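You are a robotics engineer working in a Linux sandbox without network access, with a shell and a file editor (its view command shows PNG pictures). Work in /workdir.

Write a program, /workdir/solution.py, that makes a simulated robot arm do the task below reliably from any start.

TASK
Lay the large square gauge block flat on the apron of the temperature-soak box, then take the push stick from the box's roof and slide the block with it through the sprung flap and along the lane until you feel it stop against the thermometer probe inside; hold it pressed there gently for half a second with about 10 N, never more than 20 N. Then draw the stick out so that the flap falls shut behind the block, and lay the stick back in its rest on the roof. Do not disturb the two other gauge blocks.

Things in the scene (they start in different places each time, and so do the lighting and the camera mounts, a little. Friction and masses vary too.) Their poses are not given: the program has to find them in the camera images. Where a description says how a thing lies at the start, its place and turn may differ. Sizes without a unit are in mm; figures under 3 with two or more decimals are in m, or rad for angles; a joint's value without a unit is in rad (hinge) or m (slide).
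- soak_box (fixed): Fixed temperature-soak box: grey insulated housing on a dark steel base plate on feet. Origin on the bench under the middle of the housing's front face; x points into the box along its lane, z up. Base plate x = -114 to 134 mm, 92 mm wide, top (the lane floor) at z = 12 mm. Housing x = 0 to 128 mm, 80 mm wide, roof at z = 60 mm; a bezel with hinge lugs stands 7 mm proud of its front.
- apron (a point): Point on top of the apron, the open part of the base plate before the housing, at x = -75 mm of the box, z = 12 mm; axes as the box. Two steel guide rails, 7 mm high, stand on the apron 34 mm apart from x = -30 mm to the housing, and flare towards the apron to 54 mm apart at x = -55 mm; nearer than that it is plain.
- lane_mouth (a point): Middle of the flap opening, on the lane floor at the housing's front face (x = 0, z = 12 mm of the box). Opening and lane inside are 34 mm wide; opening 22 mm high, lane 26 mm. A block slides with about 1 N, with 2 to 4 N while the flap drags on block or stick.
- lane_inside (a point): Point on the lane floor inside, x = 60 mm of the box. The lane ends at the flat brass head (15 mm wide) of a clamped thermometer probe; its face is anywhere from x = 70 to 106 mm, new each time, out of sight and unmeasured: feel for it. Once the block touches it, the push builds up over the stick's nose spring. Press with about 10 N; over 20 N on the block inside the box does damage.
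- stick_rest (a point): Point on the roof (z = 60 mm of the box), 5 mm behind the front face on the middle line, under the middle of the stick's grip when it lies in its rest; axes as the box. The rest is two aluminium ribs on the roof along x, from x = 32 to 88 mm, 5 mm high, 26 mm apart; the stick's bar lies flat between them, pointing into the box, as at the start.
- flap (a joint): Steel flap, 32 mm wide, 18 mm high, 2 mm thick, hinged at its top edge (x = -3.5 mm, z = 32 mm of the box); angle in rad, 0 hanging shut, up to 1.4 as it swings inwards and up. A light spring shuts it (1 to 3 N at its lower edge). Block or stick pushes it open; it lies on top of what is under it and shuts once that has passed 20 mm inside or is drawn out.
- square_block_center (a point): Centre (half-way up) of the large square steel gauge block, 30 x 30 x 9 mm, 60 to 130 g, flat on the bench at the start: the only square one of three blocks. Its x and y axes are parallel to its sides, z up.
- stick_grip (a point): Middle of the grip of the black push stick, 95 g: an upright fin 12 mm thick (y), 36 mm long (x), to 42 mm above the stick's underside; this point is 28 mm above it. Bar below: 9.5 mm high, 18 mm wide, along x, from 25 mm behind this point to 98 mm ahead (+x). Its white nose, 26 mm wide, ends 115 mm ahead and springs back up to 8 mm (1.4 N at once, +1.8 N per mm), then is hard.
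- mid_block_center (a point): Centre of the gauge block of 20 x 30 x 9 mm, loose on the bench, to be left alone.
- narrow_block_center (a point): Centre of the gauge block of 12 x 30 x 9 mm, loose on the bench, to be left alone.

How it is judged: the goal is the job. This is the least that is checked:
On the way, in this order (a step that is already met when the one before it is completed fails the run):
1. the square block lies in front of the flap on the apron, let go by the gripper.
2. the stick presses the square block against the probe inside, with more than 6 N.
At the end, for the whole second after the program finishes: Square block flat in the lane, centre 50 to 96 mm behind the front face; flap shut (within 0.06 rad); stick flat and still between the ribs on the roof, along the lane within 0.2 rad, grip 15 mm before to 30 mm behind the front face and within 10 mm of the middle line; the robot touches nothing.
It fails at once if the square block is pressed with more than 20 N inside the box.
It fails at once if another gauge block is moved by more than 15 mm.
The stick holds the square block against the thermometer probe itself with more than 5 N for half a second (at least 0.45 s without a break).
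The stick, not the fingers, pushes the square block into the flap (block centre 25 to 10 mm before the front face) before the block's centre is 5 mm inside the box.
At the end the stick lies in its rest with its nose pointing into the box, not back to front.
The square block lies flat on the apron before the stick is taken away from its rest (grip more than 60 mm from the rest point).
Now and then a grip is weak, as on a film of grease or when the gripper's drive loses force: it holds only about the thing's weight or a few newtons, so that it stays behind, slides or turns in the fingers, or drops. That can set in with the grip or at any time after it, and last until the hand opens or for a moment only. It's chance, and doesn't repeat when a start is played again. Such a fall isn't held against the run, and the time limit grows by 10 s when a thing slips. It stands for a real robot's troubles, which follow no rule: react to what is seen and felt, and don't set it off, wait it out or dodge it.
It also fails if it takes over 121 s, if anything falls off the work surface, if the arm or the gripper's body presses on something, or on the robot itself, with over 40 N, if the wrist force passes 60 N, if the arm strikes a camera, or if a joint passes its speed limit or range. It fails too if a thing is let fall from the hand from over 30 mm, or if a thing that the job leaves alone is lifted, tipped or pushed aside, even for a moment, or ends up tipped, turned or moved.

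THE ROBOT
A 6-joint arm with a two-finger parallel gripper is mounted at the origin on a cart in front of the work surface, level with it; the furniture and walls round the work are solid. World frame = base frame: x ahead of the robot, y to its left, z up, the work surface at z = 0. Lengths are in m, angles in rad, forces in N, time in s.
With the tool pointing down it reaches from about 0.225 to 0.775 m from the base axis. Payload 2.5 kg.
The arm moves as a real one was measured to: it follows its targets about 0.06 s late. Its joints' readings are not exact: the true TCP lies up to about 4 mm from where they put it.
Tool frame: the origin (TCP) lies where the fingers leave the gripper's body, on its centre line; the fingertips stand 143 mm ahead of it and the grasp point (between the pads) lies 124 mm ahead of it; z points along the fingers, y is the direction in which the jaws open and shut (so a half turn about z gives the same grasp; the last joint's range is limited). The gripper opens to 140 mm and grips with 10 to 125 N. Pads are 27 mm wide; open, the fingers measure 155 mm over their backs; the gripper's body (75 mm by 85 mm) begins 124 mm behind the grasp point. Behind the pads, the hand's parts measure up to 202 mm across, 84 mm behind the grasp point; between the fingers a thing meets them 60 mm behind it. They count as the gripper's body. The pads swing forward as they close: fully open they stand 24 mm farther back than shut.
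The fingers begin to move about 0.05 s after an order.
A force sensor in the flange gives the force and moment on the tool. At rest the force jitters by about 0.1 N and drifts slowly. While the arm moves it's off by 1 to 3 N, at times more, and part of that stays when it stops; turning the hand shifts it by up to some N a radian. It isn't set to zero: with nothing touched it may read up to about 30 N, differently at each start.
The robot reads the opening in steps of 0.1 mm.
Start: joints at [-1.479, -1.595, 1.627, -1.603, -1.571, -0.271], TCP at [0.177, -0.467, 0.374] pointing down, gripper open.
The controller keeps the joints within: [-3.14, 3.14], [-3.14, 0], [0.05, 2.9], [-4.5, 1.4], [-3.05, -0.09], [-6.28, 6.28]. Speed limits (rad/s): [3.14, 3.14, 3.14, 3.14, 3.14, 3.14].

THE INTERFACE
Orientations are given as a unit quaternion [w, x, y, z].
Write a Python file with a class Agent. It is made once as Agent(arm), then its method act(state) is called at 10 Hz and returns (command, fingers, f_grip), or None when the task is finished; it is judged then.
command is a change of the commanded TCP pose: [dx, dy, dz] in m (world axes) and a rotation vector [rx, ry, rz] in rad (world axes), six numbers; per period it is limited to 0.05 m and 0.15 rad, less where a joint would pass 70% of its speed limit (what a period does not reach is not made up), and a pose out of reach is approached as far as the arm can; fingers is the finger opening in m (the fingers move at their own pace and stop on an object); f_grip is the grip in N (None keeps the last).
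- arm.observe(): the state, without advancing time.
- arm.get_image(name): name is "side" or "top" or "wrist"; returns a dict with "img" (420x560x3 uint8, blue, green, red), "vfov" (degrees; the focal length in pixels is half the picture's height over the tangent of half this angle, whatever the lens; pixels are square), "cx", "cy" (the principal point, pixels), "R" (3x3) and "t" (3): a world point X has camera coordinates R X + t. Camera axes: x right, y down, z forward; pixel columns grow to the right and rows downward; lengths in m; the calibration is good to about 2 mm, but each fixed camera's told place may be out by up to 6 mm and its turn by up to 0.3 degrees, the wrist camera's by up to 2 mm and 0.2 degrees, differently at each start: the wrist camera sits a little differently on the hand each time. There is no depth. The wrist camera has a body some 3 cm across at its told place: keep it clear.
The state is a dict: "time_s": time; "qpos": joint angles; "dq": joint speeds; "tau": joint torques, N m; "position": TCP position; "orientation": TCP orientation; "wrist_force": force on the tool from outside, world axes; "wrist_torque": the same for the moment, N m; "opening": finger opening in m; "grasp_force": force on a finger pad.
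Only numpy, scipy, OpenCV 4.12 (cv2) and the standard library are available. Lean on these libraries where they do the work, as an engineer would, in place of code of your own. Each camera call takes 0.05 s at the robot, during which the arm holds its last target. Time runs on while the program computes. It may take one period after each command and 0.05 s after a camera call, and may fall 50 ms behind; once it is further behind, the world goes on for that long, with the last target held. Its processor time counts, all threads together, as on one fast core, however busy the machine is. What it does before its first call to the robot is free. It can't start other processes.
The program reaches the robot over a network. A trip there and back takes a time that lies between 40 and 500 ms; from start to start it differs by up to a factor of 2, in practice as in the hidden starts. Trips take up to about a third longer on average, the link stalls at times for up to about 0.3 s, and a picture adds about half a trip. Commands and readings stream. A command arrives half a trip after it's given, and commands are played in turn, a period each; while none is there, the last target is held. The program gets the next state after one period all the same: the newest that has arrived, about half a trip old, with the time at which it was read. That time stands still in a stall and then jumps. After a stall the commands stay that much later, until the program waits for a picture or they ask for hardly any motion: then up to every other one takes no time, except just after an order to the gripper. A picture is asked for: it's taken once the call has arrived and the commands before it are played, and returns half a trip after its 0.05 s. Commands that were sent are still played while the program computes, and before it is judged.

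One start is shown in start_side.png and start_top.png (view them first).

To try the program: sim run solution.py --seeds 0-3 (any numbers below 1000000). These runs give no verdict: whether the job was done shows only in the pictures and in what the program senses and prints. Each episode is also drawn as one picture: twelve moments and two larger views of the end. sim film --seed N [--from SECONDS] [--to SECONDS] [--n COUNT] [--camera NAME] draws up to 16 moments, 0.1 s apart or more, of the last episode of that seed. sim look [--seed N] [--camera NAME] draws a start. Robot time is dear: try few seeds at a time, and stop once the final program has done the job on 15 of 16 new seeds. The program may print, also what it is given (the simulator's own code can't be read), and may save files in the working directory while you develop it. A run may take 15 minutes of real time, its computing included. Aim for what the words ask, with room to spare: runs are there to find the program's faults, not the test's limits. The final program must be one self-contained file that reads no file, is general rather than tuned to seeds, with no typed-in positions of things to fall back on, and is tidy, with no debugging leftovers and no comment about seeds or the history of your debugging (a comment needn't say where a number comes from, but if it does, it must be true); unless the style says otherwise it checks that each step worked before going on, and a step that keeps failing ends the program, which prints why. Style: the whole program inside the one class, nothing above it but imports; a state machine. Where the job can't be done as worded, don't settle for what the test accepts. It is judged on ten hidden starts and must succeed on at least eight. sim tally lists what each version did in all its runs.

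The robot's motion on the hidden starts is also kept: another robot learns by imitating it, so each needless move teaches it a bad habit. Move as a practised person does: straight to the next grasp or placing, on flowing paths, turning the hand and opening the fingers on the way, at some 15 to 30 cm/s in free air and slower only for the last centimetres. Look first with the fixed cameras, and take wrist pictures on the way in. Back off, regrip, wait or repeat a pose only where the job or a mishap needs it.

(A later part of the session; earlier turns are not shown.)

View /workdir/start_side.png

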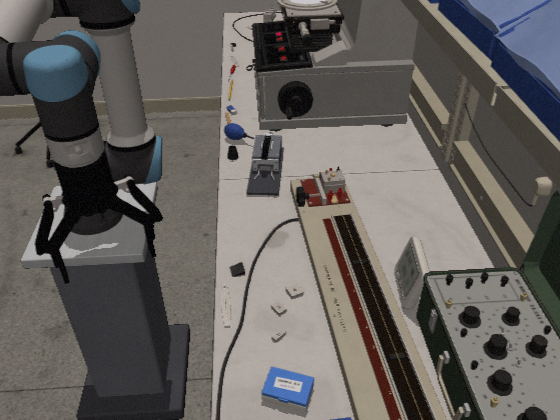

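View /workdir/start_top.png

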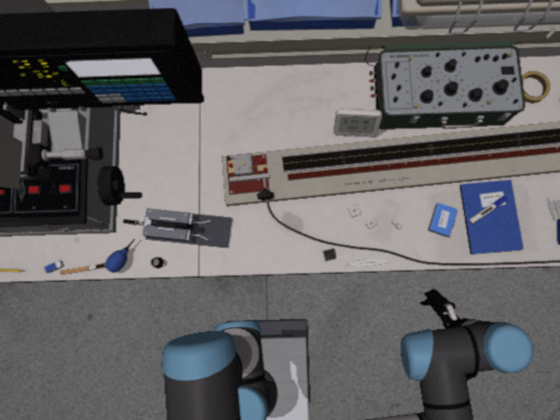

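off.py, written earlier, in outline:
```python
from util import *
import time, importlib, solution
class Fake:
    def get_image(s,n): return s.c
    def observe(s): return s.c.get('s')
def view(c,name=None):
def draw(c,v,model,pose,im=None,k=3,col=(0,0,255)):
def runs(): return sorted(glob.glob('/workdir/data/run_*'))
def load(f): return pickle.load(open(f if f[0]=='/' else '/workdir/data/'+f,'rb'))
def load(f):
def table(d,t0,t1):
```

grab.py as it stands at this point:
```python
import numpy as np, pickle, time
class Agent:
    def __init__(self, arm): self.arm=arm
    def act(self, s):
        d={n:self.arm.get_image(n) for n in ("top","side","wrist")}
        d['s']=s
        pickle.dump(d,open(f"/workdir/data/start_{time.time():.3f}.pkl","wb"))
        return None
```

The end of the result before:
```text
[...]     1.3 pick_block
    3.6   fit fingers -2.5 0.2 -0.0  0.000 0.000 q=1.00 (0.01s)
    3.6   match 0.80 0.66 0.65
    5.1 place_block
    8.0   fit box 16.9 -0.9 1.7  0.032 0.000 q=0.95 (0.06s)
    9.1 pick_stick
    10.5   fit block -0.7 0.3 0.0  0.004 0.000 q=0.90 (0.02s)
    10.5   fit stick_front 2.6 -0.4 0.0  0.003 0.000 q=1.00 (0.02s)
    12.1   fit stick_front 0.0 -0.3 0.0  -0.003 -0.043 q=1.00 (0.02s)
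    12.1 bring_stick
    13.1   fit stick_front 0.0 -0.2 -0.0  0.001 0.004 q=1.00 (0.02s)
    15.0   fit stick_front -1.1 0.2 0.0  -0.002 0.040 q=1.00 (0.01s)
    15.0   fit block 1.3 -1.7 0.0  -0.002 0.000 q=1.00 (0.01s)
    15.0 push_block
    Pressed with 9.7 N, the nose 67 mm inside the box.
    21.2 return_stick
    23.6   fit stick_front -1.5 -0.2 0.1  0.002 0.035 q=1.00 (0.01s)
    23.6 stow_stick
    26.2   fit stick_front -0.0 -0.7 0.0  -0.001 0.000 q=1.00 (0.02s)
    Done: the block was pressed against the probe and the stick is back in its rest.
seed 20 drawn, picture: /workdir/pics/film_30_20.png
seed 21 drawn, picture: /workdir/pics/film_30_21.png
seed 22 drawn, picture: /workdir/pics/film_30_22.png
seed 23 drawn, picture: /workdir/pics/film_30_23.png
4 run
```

```bash
cd /workdir; python3 -c "
from off import *
d=load('run_1799222633.2883.pkl'); table(d,13,16.5); table(d,20.8,26)
d=load('run_1799222633.3860.pkl'); table(d,13,15.5)
d=load('run_1799222633.3205.pkl'); P=d['pic']; A.overview=view(P[0]); print(A.find_blocks(view(P[1])))
cv2.imwrite('o1.png',np.vstack([ortho(P[i],.3,.75,-.6,.5,.009,.0007) for i in(0,1)]))
"
```

View /workdir/o1.png

```text
13.46 cmd     0.4    0.0   88.0  at     8.7    0.0   88.0  F   0.0   0.0   0.0  M  0.00  0.00  0.00  op  11.6/  0 g  8.2
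13.56 cmd   -19.4    0.0   88.0  at     8.7    0.0   88.0  F  -0.0   0.1   0.2  M -0.01 -0.01 -0.00  op  11.6/  0 g  8.2
13.64 cmd   -45.5    0.0   88.0  at     8.6    0.0   88.0  F  -0.1  -0.1   0.4  M  0.02 -0.05  0.01  op  11.6/  0 g  8.2
13.75 cmd   -72.1    0.0   88.0  at     7.8    0.1   87.9  F   2.1   0.0  -0.0  M  0.04 -0.31  0.00  op  11.6/  0 g  8.2
13.86 cmd   -98.7    0.0   88.0  at     0.0    0.1   88.0  F   4.0   0.1  -0.1  M  0.04 -0.51 -0.02  op  10.6/  0 g 32.6
13.95 cmd  -124.7    0.0   87.4  at   -16.8   -0.0   88.0  F   1.3  -0.1   0.6  M  0.04 -0.40  0.01  op  10.6/  0 g 32.6
14.06 cmd  -147.7    0.0   83.3  at   -44.1   -0.1   88.0  F  -0.1  -0.4  -0.3  M  0.05 -0.13  0.00  op  10.6/  0 g 32.6
14.16 cmd  -167.0   -0.0   75.1  at   -70.8   -0.1   88.0  F  -0.2   0.0   1.1  M -0.03 -0.08 -0.03  op  10.6/  0 g 32.6
14.24 cmd  -185.0    0.0   65.5  at   -92.9   -0.1   88.0  F   0.1   0.8   0.4  M  0.06  0.01  0.00  op  10.6/  0 g 32.6
14.36 cmd  -202.0    0.0   56.0  at  -123.2   -0.2   87.2  F  -0.8   0.2  -0.7  M  0.04  0.13  0.01  op  10.6/  0 g 32.6
14.45 cmd  -212.9    0.0   46.9  at  -144.6   -0.2   83.8  F  -0.9  -1.1   1.2  M  0.05  0.19 -0.00  op  10.6/  0 g 32.6
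14.56 cmd  -215.9    0.0   38.7  at  -166.1   -0.1   75.5  F  -0.7  -0.2  -0.1  M  0.03  0.08 -0.01  op  10.6/  0 g 32.6
14.65 cmd  -216.0    0.0   32.6  at  -182.7   -0.1   66.8  F  -0.5  -0.9  -0.9  M  0.04  0.08 -0.00  op  10.6/  0 g 32.6
14.75 cmd  -216.0    0.0   30.2  at  -199.6   -0.0   57.3  F  -1.7   0.3  -0.6  M  0.04  0.28 -0.00  op  10.6/  0 g 32.6
14.85 cmd  -216.0    0.0   30.0  at  -211.3    0.1   48.1  F  -2.4  -0.2  -0.3  M  0.04  0.37  0.00  op  10.6/  0 g 32.6
14.95 cmd  -215.9    0.0   30.0  at  -215.5    0.1   39.8  F  -1.2   0.3  -0.7  M  0.04  0.20  0.01  op  10.6/  0 g 32.6
15.47 cmd  -214.8    0.0   30.0  at  -216.1   -0.2   30.3  F  -1.6  -0.3   5.5  M  0.16 -0.17  0.04  op  10.6/  0 g 33.2
15.57 cmd  -211.8    0.0   30.0  at  -216.1   -0.2   30.3  F  -1.8  -0.4   5.5  M  0.15 -0.17  0.04  op  10.6/  0 g 33.2
15.67 cmd  -207.8    0.0   30.0  at  -216.1   -0.2   30.3  F  -1.4  -0.3   5.8  M  0.15 -0.22  0.05  op   9.5/  0 g 60.8
15.75 cmd  -203.7   -0.0   30.0  at  -216.0   -0.3   30.3  F  -1.9  -0.2   5.9  M  0.11 -0.11  0.03  op   9.5/  0 g 60.8
15.86 cmd  -199.1    0.0   30.0  at  -214.8   -0.3   30.3  F  -2.0  -0.3   6.0  M  0.05 -0.09  0.01  op   9.5/  0 g 60.8
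15.97 cmd  -193.5    0.0   30.0  at  -212.1   -0.4   30.5  F  -0.9  -0.3   5.7  M -0.11 -0.46 -0.02  op   9.5/  0 g 60.9
16.07 cmd  -187.5    0.0   30.0  at  -207.6   -0.4   30.4  F  -2.1  -0.3   7.0  M  0.02 -0.05 -0.00  op   9.5/  0 g 61.0
16.17 cmd  -181.4   -0.0   30.0  at  -204.0   -0.4   30.5  F  -2.5   0.0   6.8  M  0.03 -0.00  0.01  op   9.5/  0 g 61.0
16.27 cmd  -175.3   -0.0   30.0  at  -199.1   -0.4   30.5  F  -2.9  -0.2   7.0  M  0.04  0.04  0.01  op   9.5/  0 g 61.1
16.38 cmd  -169.3    0.0   30.0  at  -193.5   -0.4   30.5  F  -2.6  -1.1   7.3  M  0.03  0.01 -0.00  op   9.5/  0 g 61.1
16.47 cmd  -163.2    0.0   30.0  at  -188.1   -0.4   30.5  F  -2.7   0.6   6.8  M  0.04 -0.00  0.02  op   9.5/  0 g 61.1
20.87 cmd   -53.3    0.0   30.0  at   -54.8   -0.7   30.7  F   0.0   0.0   0.0  M  0.00  0.00  0.00  op   9.5/  0 g 61.4
20.97 cmd   -53.4   -0.0   30.0  at   -54.8   -0.7   30.8  F  -0.2   0.2   0.3  M  0.02  0.09  0.01  op   9.5/  0 g 61.4
21.06 cmd   -53.4   -0.0   30.0  at   -54.7   -0.7   30.7  F  -0.3   0.1   0.0  M  0.01  0.06  0.01  op   9.5/  0 g 61.4
21.17 cmd   -53.6    0.0   30.0  at   -54.7   -0.7   30.8  F  -0.3  -0.0   0.2  M  0.00  0.04  0.00  op   9.5/  0 g 61.4
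21.27 cmd   -55.9   -0.0   30.0  at   -54.8   -0.7   30.8  F  -0.1  -0.2  -0.1  M -0.01  0.00  0.01  op   9.5/  0 g 61.4
21.36 cmd   -61.9    0.0   30.0  at   -54.8   -0.7   30.7  F   0.3  -0.2   0.1  M -0.05 -0.13 -0.01  op   9.5/  0 g 61.4
21.48 cmd   -69.8    0.0   30.0  at   -54.8   -0.7   30.7  F   0.3  -0.3  -0.1  M -0.06 -0.17 -0.01  op   9.5/  0 g 61.4
21.57 cmd   -77.8    0.0   30.0  at   -54.9   -0.7   30.7  F   2.7  -0.8  -0.7  M -0.18 -0.79 -0.05  op   9.5/  0 g 61.3
21.68 cmd   -84.6    0.0   30.0  at   -56.0   -0.6   30.6  F   9.1  -1.1  -3.0  M -0.37 -2.77 -0.14  op   9.5/  0 g 61.1
21.76 cmd   -89.5    0.0   30.0  at   -59.6   -0.5   30.5  F  13.6  -1.9  -4.8  M -0.50 -4.43 -0.18  op   9.5/  0 g 60.9
21.88 cmd   -93.7    0.0   30.0  at   -67.7   -0.3   30.3  F  14.4  -1.0  -5.0  M -0.42 -4.80 -0.15  op   9.5/  0 g 60.9
21.98 cmd   -97.7    0.0   30.0  at   -75.6   -0.3   30.3  F  14.8  -0.8  -5.2  M -0.41 -4.77 -0.14  op   9.5/  0 g 60.9
22.07 cmd  -101.8    0.0   30.0  at   -82.7   -0.3   30.3  F  15.2  -0.5  -3.9  M -0.39 -4.77 -0.15  op   9.5/  0 g 60.9
22.17 cmd  -106.9    0.0   30.0  at   -87.7   -0.3   30.3  F  15.4  -0.9  -4.3  M -0.40 -4.81 -0.15  op   9.5/  0 g 60.9
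22.27 cmd  -114.6   -0.0   30.0  at   -92.5   -0.4   30.4  F  15.3  -0.5  -4.8  M -0.41 -4.85 -0.15  op   9.5/  0 g 60.9
22.38 cmd  -124.0    0.0   30.7  at   -96.4   -0.3   30.3  F  15.1  -1.2  -4.0  M -0.41 -4.87 -0.16  op   9.5/  0 g 60.9
22.46 cmd  -130.7    0.0   36.8  at   -99.7   -0.3   30.3  F  14.1  -0.2  -4.3  M -0.27 -4.37 -0.14  op   9.5/  0 g 61.0
22.57 cmd  -132.9    0.0   51.2  at  -105.4   -0.4   30.3  F  16.3  -0.9  -3.4  M -0.38 -4.99 -0.15  op   9.5/  0 g 60.9
22.68 cmd  -133.0    0.0   68.9  at  -112.7   -0.4   30.4  F  13.8  -1.7  -4.2  M -0.41 -4.28 -0.16  op   9.5/  0 g 60.9
22.77 cmd  -133.0   -0.0   82.4  at  -121.0   -0.3   30.8  F  12.4  -1.2  -6.6  M -0.46 -3.93 -0.15  op   9.5/  0 g 60.8
22.88 cmd  -133.0   -0.0   87.5  at  -129.1    0.2   35.5  F  11.0  -0.4 -11.5  M -0.42 -3.11 -0.12  op   9.5/  0 g 60.3
22.98 cmd  -133.0    0.0   88.0  at  -132.4    0.3   47.8  F  11.5  -1.0 -10.9  M -0.40 -3.22 -0.14  op   9.5/  0 g 60.3
23.07 cmd  -132.5   -0.0   88.0  at  -133.0    0.1   63.4  F  12.4  -1.0 -10.7  M -0.37 -3.31 -0.15  op   9.5/ 11 g 60.3
23.62 cmd  -126.9    0.0   88.0  at  -133.0    0.1   88.0  F  12.8  -0.5 -10.5  M -0.38 -3.33 -0.14  op   9.5/ 11 g 60.3
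23.72 cmd  -112.2    0.0   88.0  at  -133.0    0.1   87.9  F  12.5  -0.8 -10.4  M -0.38 -3.34 -0.14  op   9.5/ 11 g 60.3
23.80 cmd   -92.6    0.0   88.0  at  -132.9    0.1   88.0  F  12.3  -0.5 -10.6  M -0.38 -3.32 -0.14  op   9.5/ 11 g 60.3
23.93 cmd   -72.5   -0.0   88.0  at  -131.2    0.0   87.9  F  11.6  -1.2 -10.2  M -0.40 -3.22 -0.14  op  11.5/ 11 g 10.4
24.02 cmd   -52.4    0.0   88.0  at  -124.7    0.0   87.9  F   9.5  -0.7  -9.6  M -0.40 -3.06 -0.14  op  11.5/ 11 g 10.4
24.12 cmd   -32.3    0.0   88.0  at  -109.8   -0.0   87.9  F  11.2  -0.4 -10.4  M -0.39 -3.20 -0.13  op  11.5/ 11 g 10.4
24.20 cmd   -12.9   -0.0   87.8  at   -95.3   -0.0   87.9  F  11.9  -0.2 -10.3  M -0.37 -3.30 -0.11  op  11.5/ 11 g 10.4
24.32 cmd     0.4    0.0   86.5  at   -70.1   -0.1   88.0  F  12.6  -1.7 -10.8  M -0.40 -3.34 -0.14  op  11.5/ 11 g 10.4
24.43 cmd     4.8    0.0   83.3  at   -51.0   -0.0   88.0  F  11.6  -0.9 -10.6  M -0.37 -3.22 -0.13  op  11.5/ 11 g 10.4
24.52 cmd     5.0    0.0   79.5  at   -31.7   -0.0   87.9  F  13.4  -1.0 -11.0  M -0.40 -3.36 -0.16  op  11.5/ 11 g 10.4
24.61 cmd     5.0    0.0   76.5  at   -15.7   -0.0   87.8  F  14.4   0.1 -10.7  M -0.38 -3.57 -0.14  op  11.5/ 11 g 10.4
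24.71 cmd     5.0    0.0   75.4  at    -1.6    0.0   86.6  F  14.6  -0.4  -9.3  M -0.36 -3.71 -0.12  op  11.5/ 11 g 10.4
24.82 cmd     5.0    0.0   75.3  at     4.4    0.0   83.5  F  13.7  -0.8 -10.0  M -0.39 -3.50 -0.14  op  11.5/ 11 g 10.4
24.93 cmd     5.0    0.0   75.3  at     5.1    0.1   79.4  F  12.4  -0.9  -8.8  M -0.34 -3.41 -0.14  op  11.5/ 44 g 10.6
25.02 cmd     5.0    0.0   75.3  at     5.0   -0.0   76.8  F  11.5  -0.6  -7.8  M -0.38 -3.35 -0.13  op  11.5/ 44 g 10.7
25.12 cmd     5.0    0.0   75.6  at     5.0   -0.7   76.5  F  12.7   1.7   9.1  M  0.39 -3.45 -0.10  op  11.6/ 44 g 12.2
25.22 cmd     5.0    0.0   79.1  at     5.0   -0.8   76.5  F  11.7   4.5  10.9  M  1.33 -3.38 -0.09  op  11.6/ 44 g 12.4
25.32 cmd     5.0    0.0   88.7  at     5.0   -0.0   75.5  F  12.1  -0.6  -9.5  M -0.37 -3.37 -0.13  op  36.0/ 44 g  0.0
25.42 cmd     5.0    0.0  101.6  at     5.0    0.0   75.3  F  12.3  -0.6  -9.3  M -0.38 -3.38 -0.14  op  44.0/ 44 g  0.0
25.52 cmd     5.0    0.0  111.2  at     5.0    0.1   75.8  F  12.5  -0.8 -10.1  M -0.38 -3.36 -0.13  op  44.0/ 44 g  0.0
25.62 cmd     5.0    0.0  114.7  at     5.0    0.3   79.8  F  12.3  -0.3 -11.2  M -0.38 -3.37 -0.14  op  44.0/ 44 g  0.0
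25.71 cmd     5.0    0.0  115.0  at     5.0    0.2   87.4  F  11.9  -0.8 -11.0  M -0.39 -3.37 -0.15  op  44.0/ 44 g  0.0
25.82 cmd     5.0    0.0  115.0  at     5.0   -0.1  101.6  F  12.6  -1.6  -8.8  M -0.40 -3.37 -0.14  op  44.0/ 44 g  0.0
13.18 cmd    -0.7    0.0   88.0  at     7.5    0.1   87.9  F   0.0   0.0   0.0  M  0.00  0.00  0.00  op  10.9/  0 g 26.1
13.28 cmd   -20.4    0.0   88.0  at     7.5    0.1   87.9  F  -0.2  -0.4  -0.0  M  0.00  0.00 -0.00  op  10.9/  0 g 26.1
13.38 cmd   -46.4    0.0   88.0  at     7.2    0.1   87.9  F  -0.3   0.1   0.0  M  0.00 -0.01 -0.00  op  10.9/  0 g 26.1
13.48 cmd   -72.9    0.0   88.0  at     2.9    0.1   87.9  F  -0.2  -0.2  -0.3  M  0.00 -0.04  0.00  op  10.9/  0 g 26.1
13.58 cmd   -99.4    0.0   88.0  at   -11.1    0.1   87.9  F   0.2  -1.0  -0.1  M  0.04 -0.15 -0.01  op  10.9/  0 g 26.1
13.69 cmd  -125.3    0.0   87.3  at   -36.4   -0.1   88.0  F  -0.3  -1.1  -0.8  M -0.08 -0.19  0.00  op  10.9/  0 g 25.5
13.79 cmd  -148.1    0.0   83.2  at   -62.8   -0.1   88.0  F  -0.9   0.2   1.1  M -0.02 -0.12  0.01  op  10.9/  0 g 25.5
13.88 cmd  -167.3    0.0   75.0  at   -87.1   -0.2   88.0  F  -1.7  -1.2   0.7  M  0.01  0.01  0.00  op  10.9/  0 g 25.4
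13.97 cmd  -185.3    0.0   65.4  at  -111.2   -0.2   87.7  F  -0.6  -0.7   0.8  M -0.00  0.01  0.01  op  10.9/  0 g 25.4
14.09 cmd  -202.2    0.0   55.9  at  -139.5   -0.2   84.9  F  -0.5   0.4  -0.3  M  0.01  0.03 -0.00  op  10.9/  0 g 25.4
14.19 cmd  -213.0    0.0   46.9  at  -160.1   -0.2   78.2  F  -0.3  -0.1   1.2  M -0.00  0.02  0.00  op  10.9/  0 g 25.4
14.28 cmd  -215.9    0.0   38.6  at  -177.0   -0.1   69.8  F  -0.6  -1.1   0.2  M  0.01  0.01  0.00  op  10.9/  0 g 25.4
14.38 cmd  -216.0    0.0   32.5  at  -194.4   -0.1   60.2  F  -0.9  -0.8  -0.0  M  0.02  0.02 -0.00  op  10.9/  0 g 25.4
14.48 cmd  -216.0    0.0   30.2  at  -208.1    0.0   51.0  F  -0.5  -0.6  -0.5  M  0.01  0.05 -0.00  op  10.9/  0 g 25.4
14.59 cmd  -216.0    0.0   30.0  at  -214.9    0.1   41.6  F  -0.5  -0.5   0.2  M -0.01  0.05  0.00  op  10.9/  0 g 25.4
14.68 cmd  -215.9    0.0   30.0  at  -216.0    0.2   36.2  F  -0.7  -0.3   0.7  M  0.02  0.02 -0.00  op  10.9/  0 g 25.4
15.11 cmd  -214.8    0.0   30.0  at  -216.1   -0.2   30.2  F  -1.8  -0.1   5.1  M  0.20 -0.11  0.06  op  10.9/  0 g 25.9
15.22 cmd  -211.8    0.0   30.0  at  -216.1   -0.2   30.2  F  -2.1  -0.4   5.0  M  0.12 -0.23  0.04  op   9.5/  0 g 61.6
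15.31 cmd  -207.8    0.0   30.0  at  -216.0   -0.2   30.2  F  -1.5  -0.3   5.4  M  0.19 -0.19  0.06  op   9.5/  0 g 60.7
15.41 cmd  -203.7    0.0   30.0  at  -215.5   -0.3   30.2  F  -1.9  -0.3   5.8  M  0.07 -0.11  0.02  op   9.5/  0 g 60.7
[array([0.6806, 0.173 , 0.    , 1.4399, 0.    , 0.    ]), array([0.4547, 0.3561, 0.    , 0.    , 0.    , 0.    ]), array([0.4675, 0.2999, 0.    , 0.    , 0.    , 0.    ]), array([0.6083, 0.1348, 0.    , 0.3927, 0.    , 0.    ]), array([ 0.4627, -0.46  ,  0.    ,  0.    ,  0.    ,  0.    ])]
```

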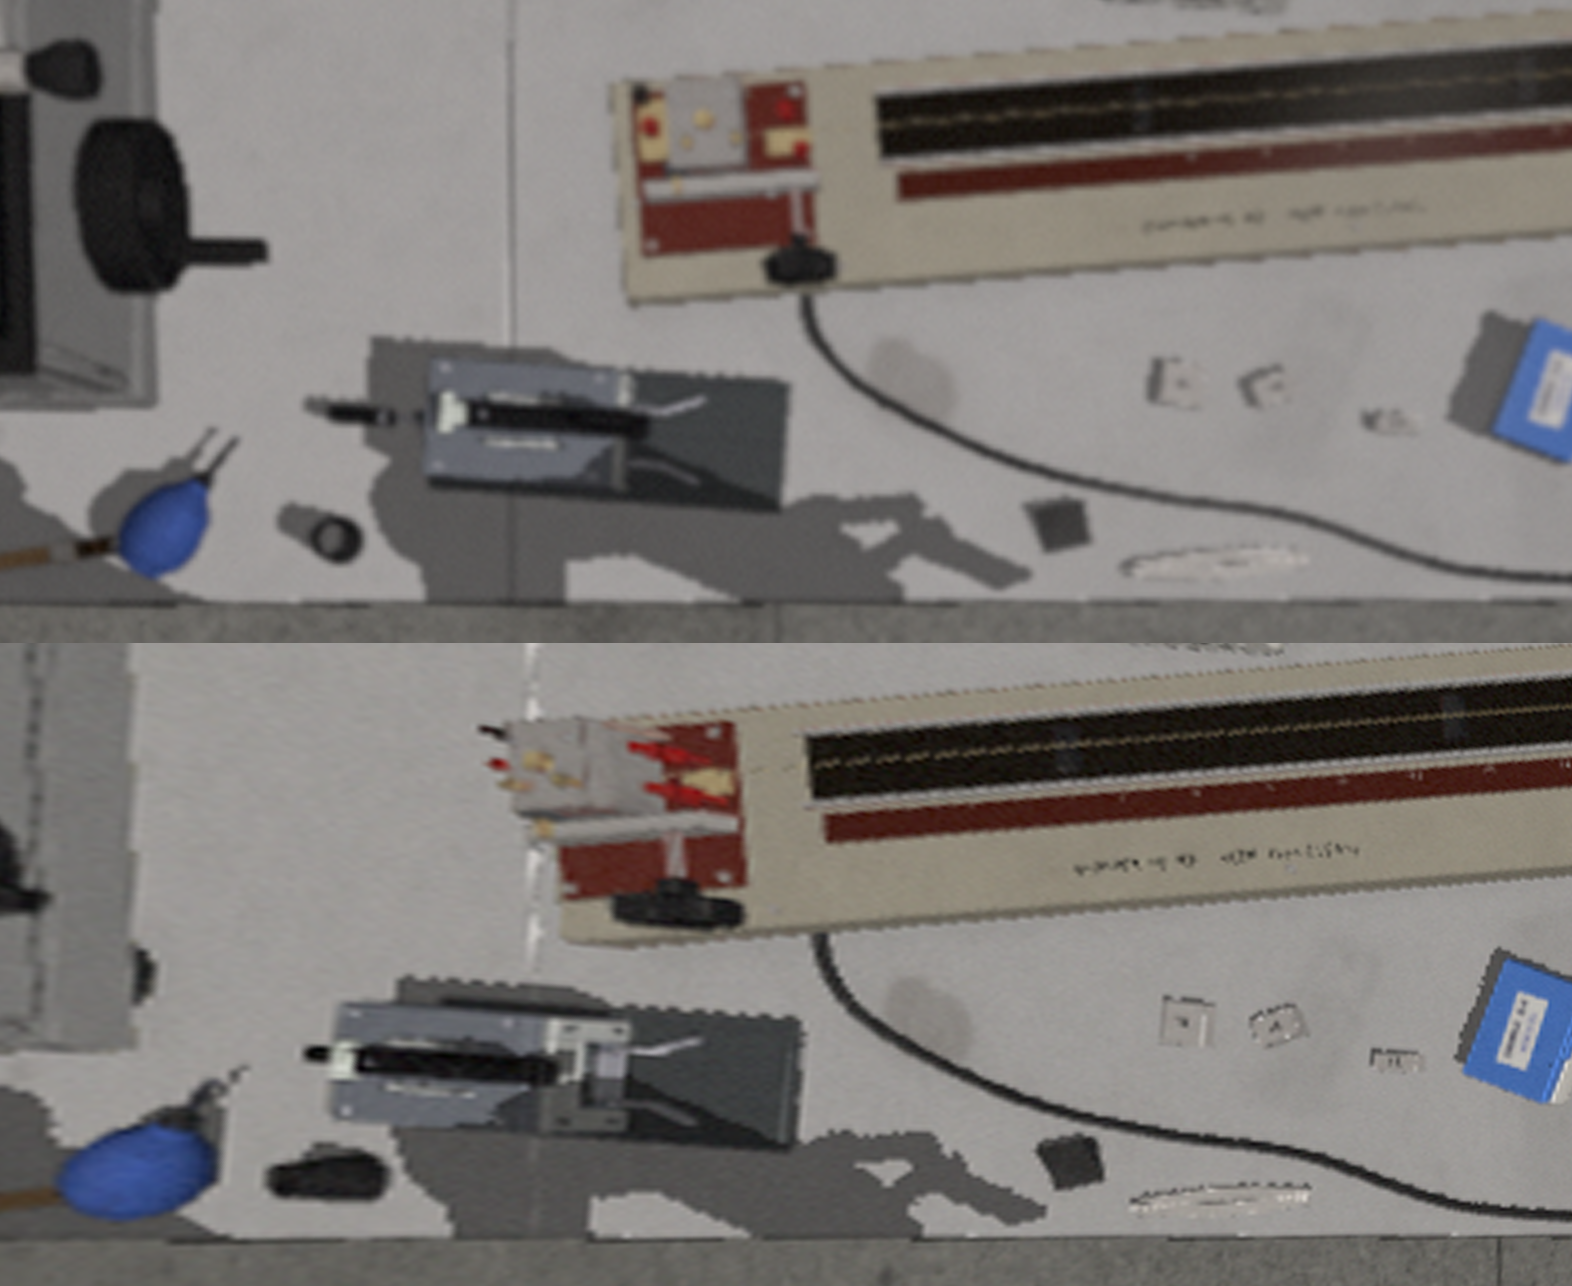

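```bash
cd /workdir; sed -i 's/("top","side","wrist")/("top","side")/; s/:.3f}/:.5f}/' grab.py; sim run grab.py --seeds 100-123 | tail -1
cat >> off.py <<'E'
def allstarts():
    S=[(dict(d['top'],s=d['s'],name='top'),dict(d['side'],s=d['s'],name='side')) for d in starts()]
    seen=set()
    for f in runs():
        P=load(f)['pic']
        k=tuple(P[0]['t'].round(5))
        if k not in seen: S.append((P[0],P[1])); seen.add(k)
    return S
E
python3 -c "
from off import *
S=allstarts(); print(len(S)); pickle.dump(S,open('data/S.pk','wb'))
ims=[np.vstack([ortho(c,.42,.58,-.53,-.17,.009,.00115) for c in s]) for s in S[12:]]
for i,m in enumerate(ims): cv2.putText(m,str(i+12),(2,14),0,.5,(0,0,255))
ims+=[ims[0]*0]*(-len(ims)%6)
cv2.imwrite('o1.png',np.vstack([np.hstack(ims[i:i+6]) for i in range(0,len(ims),6)]))"
```

View /workdir/o1.png

```text
24 run
46
```

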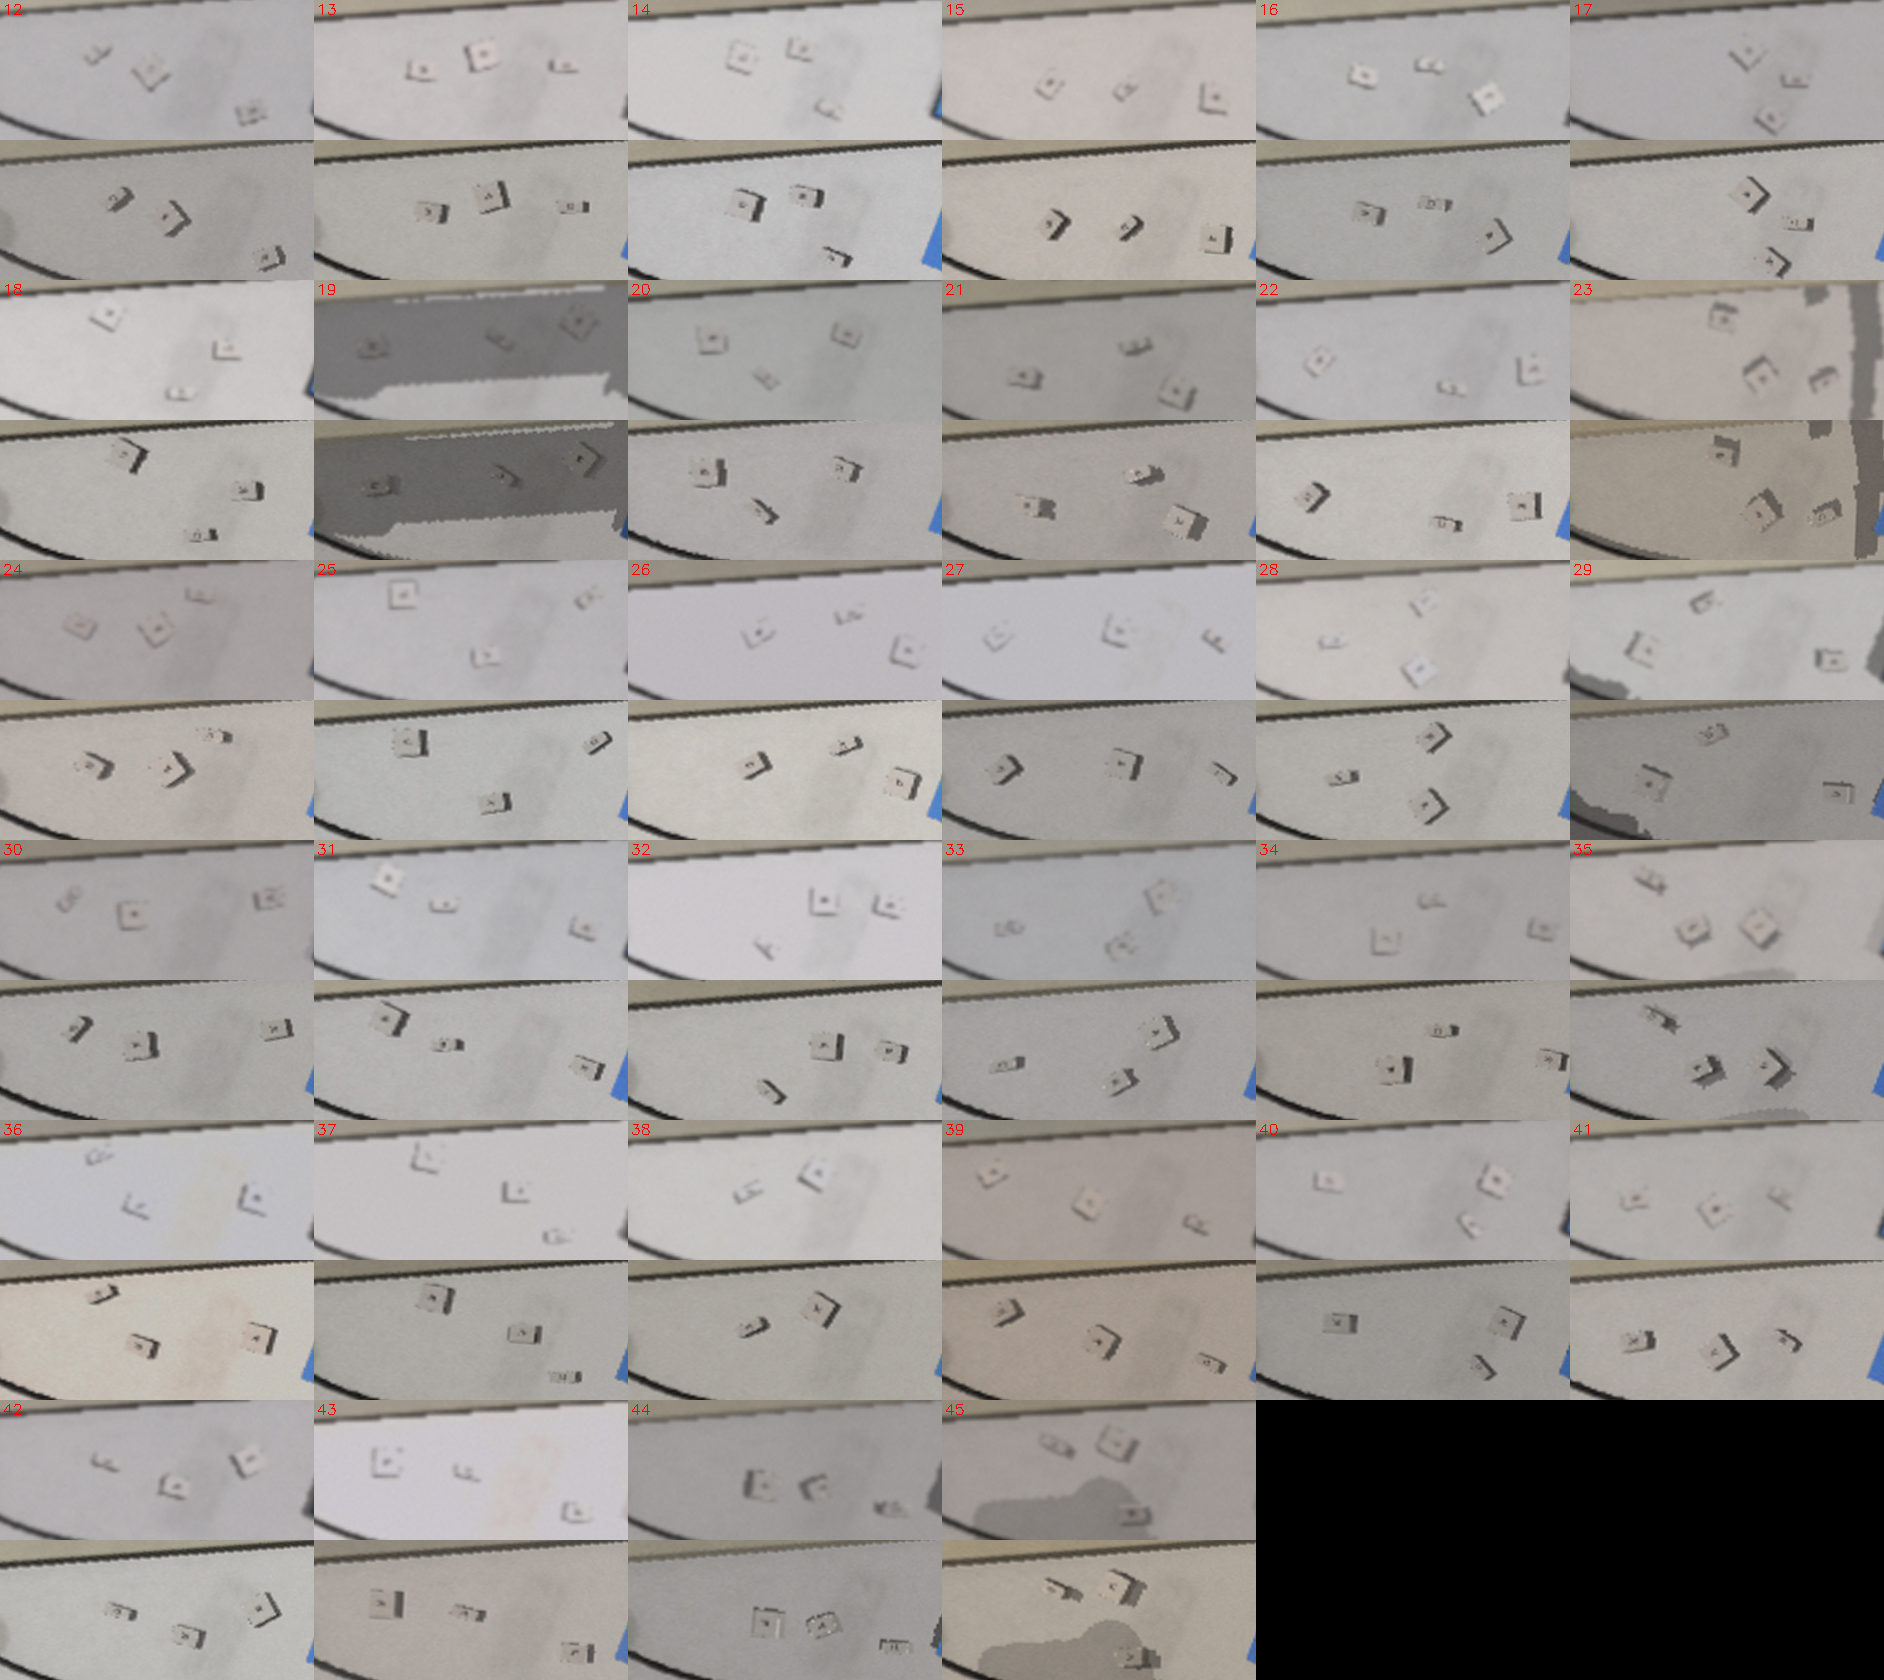

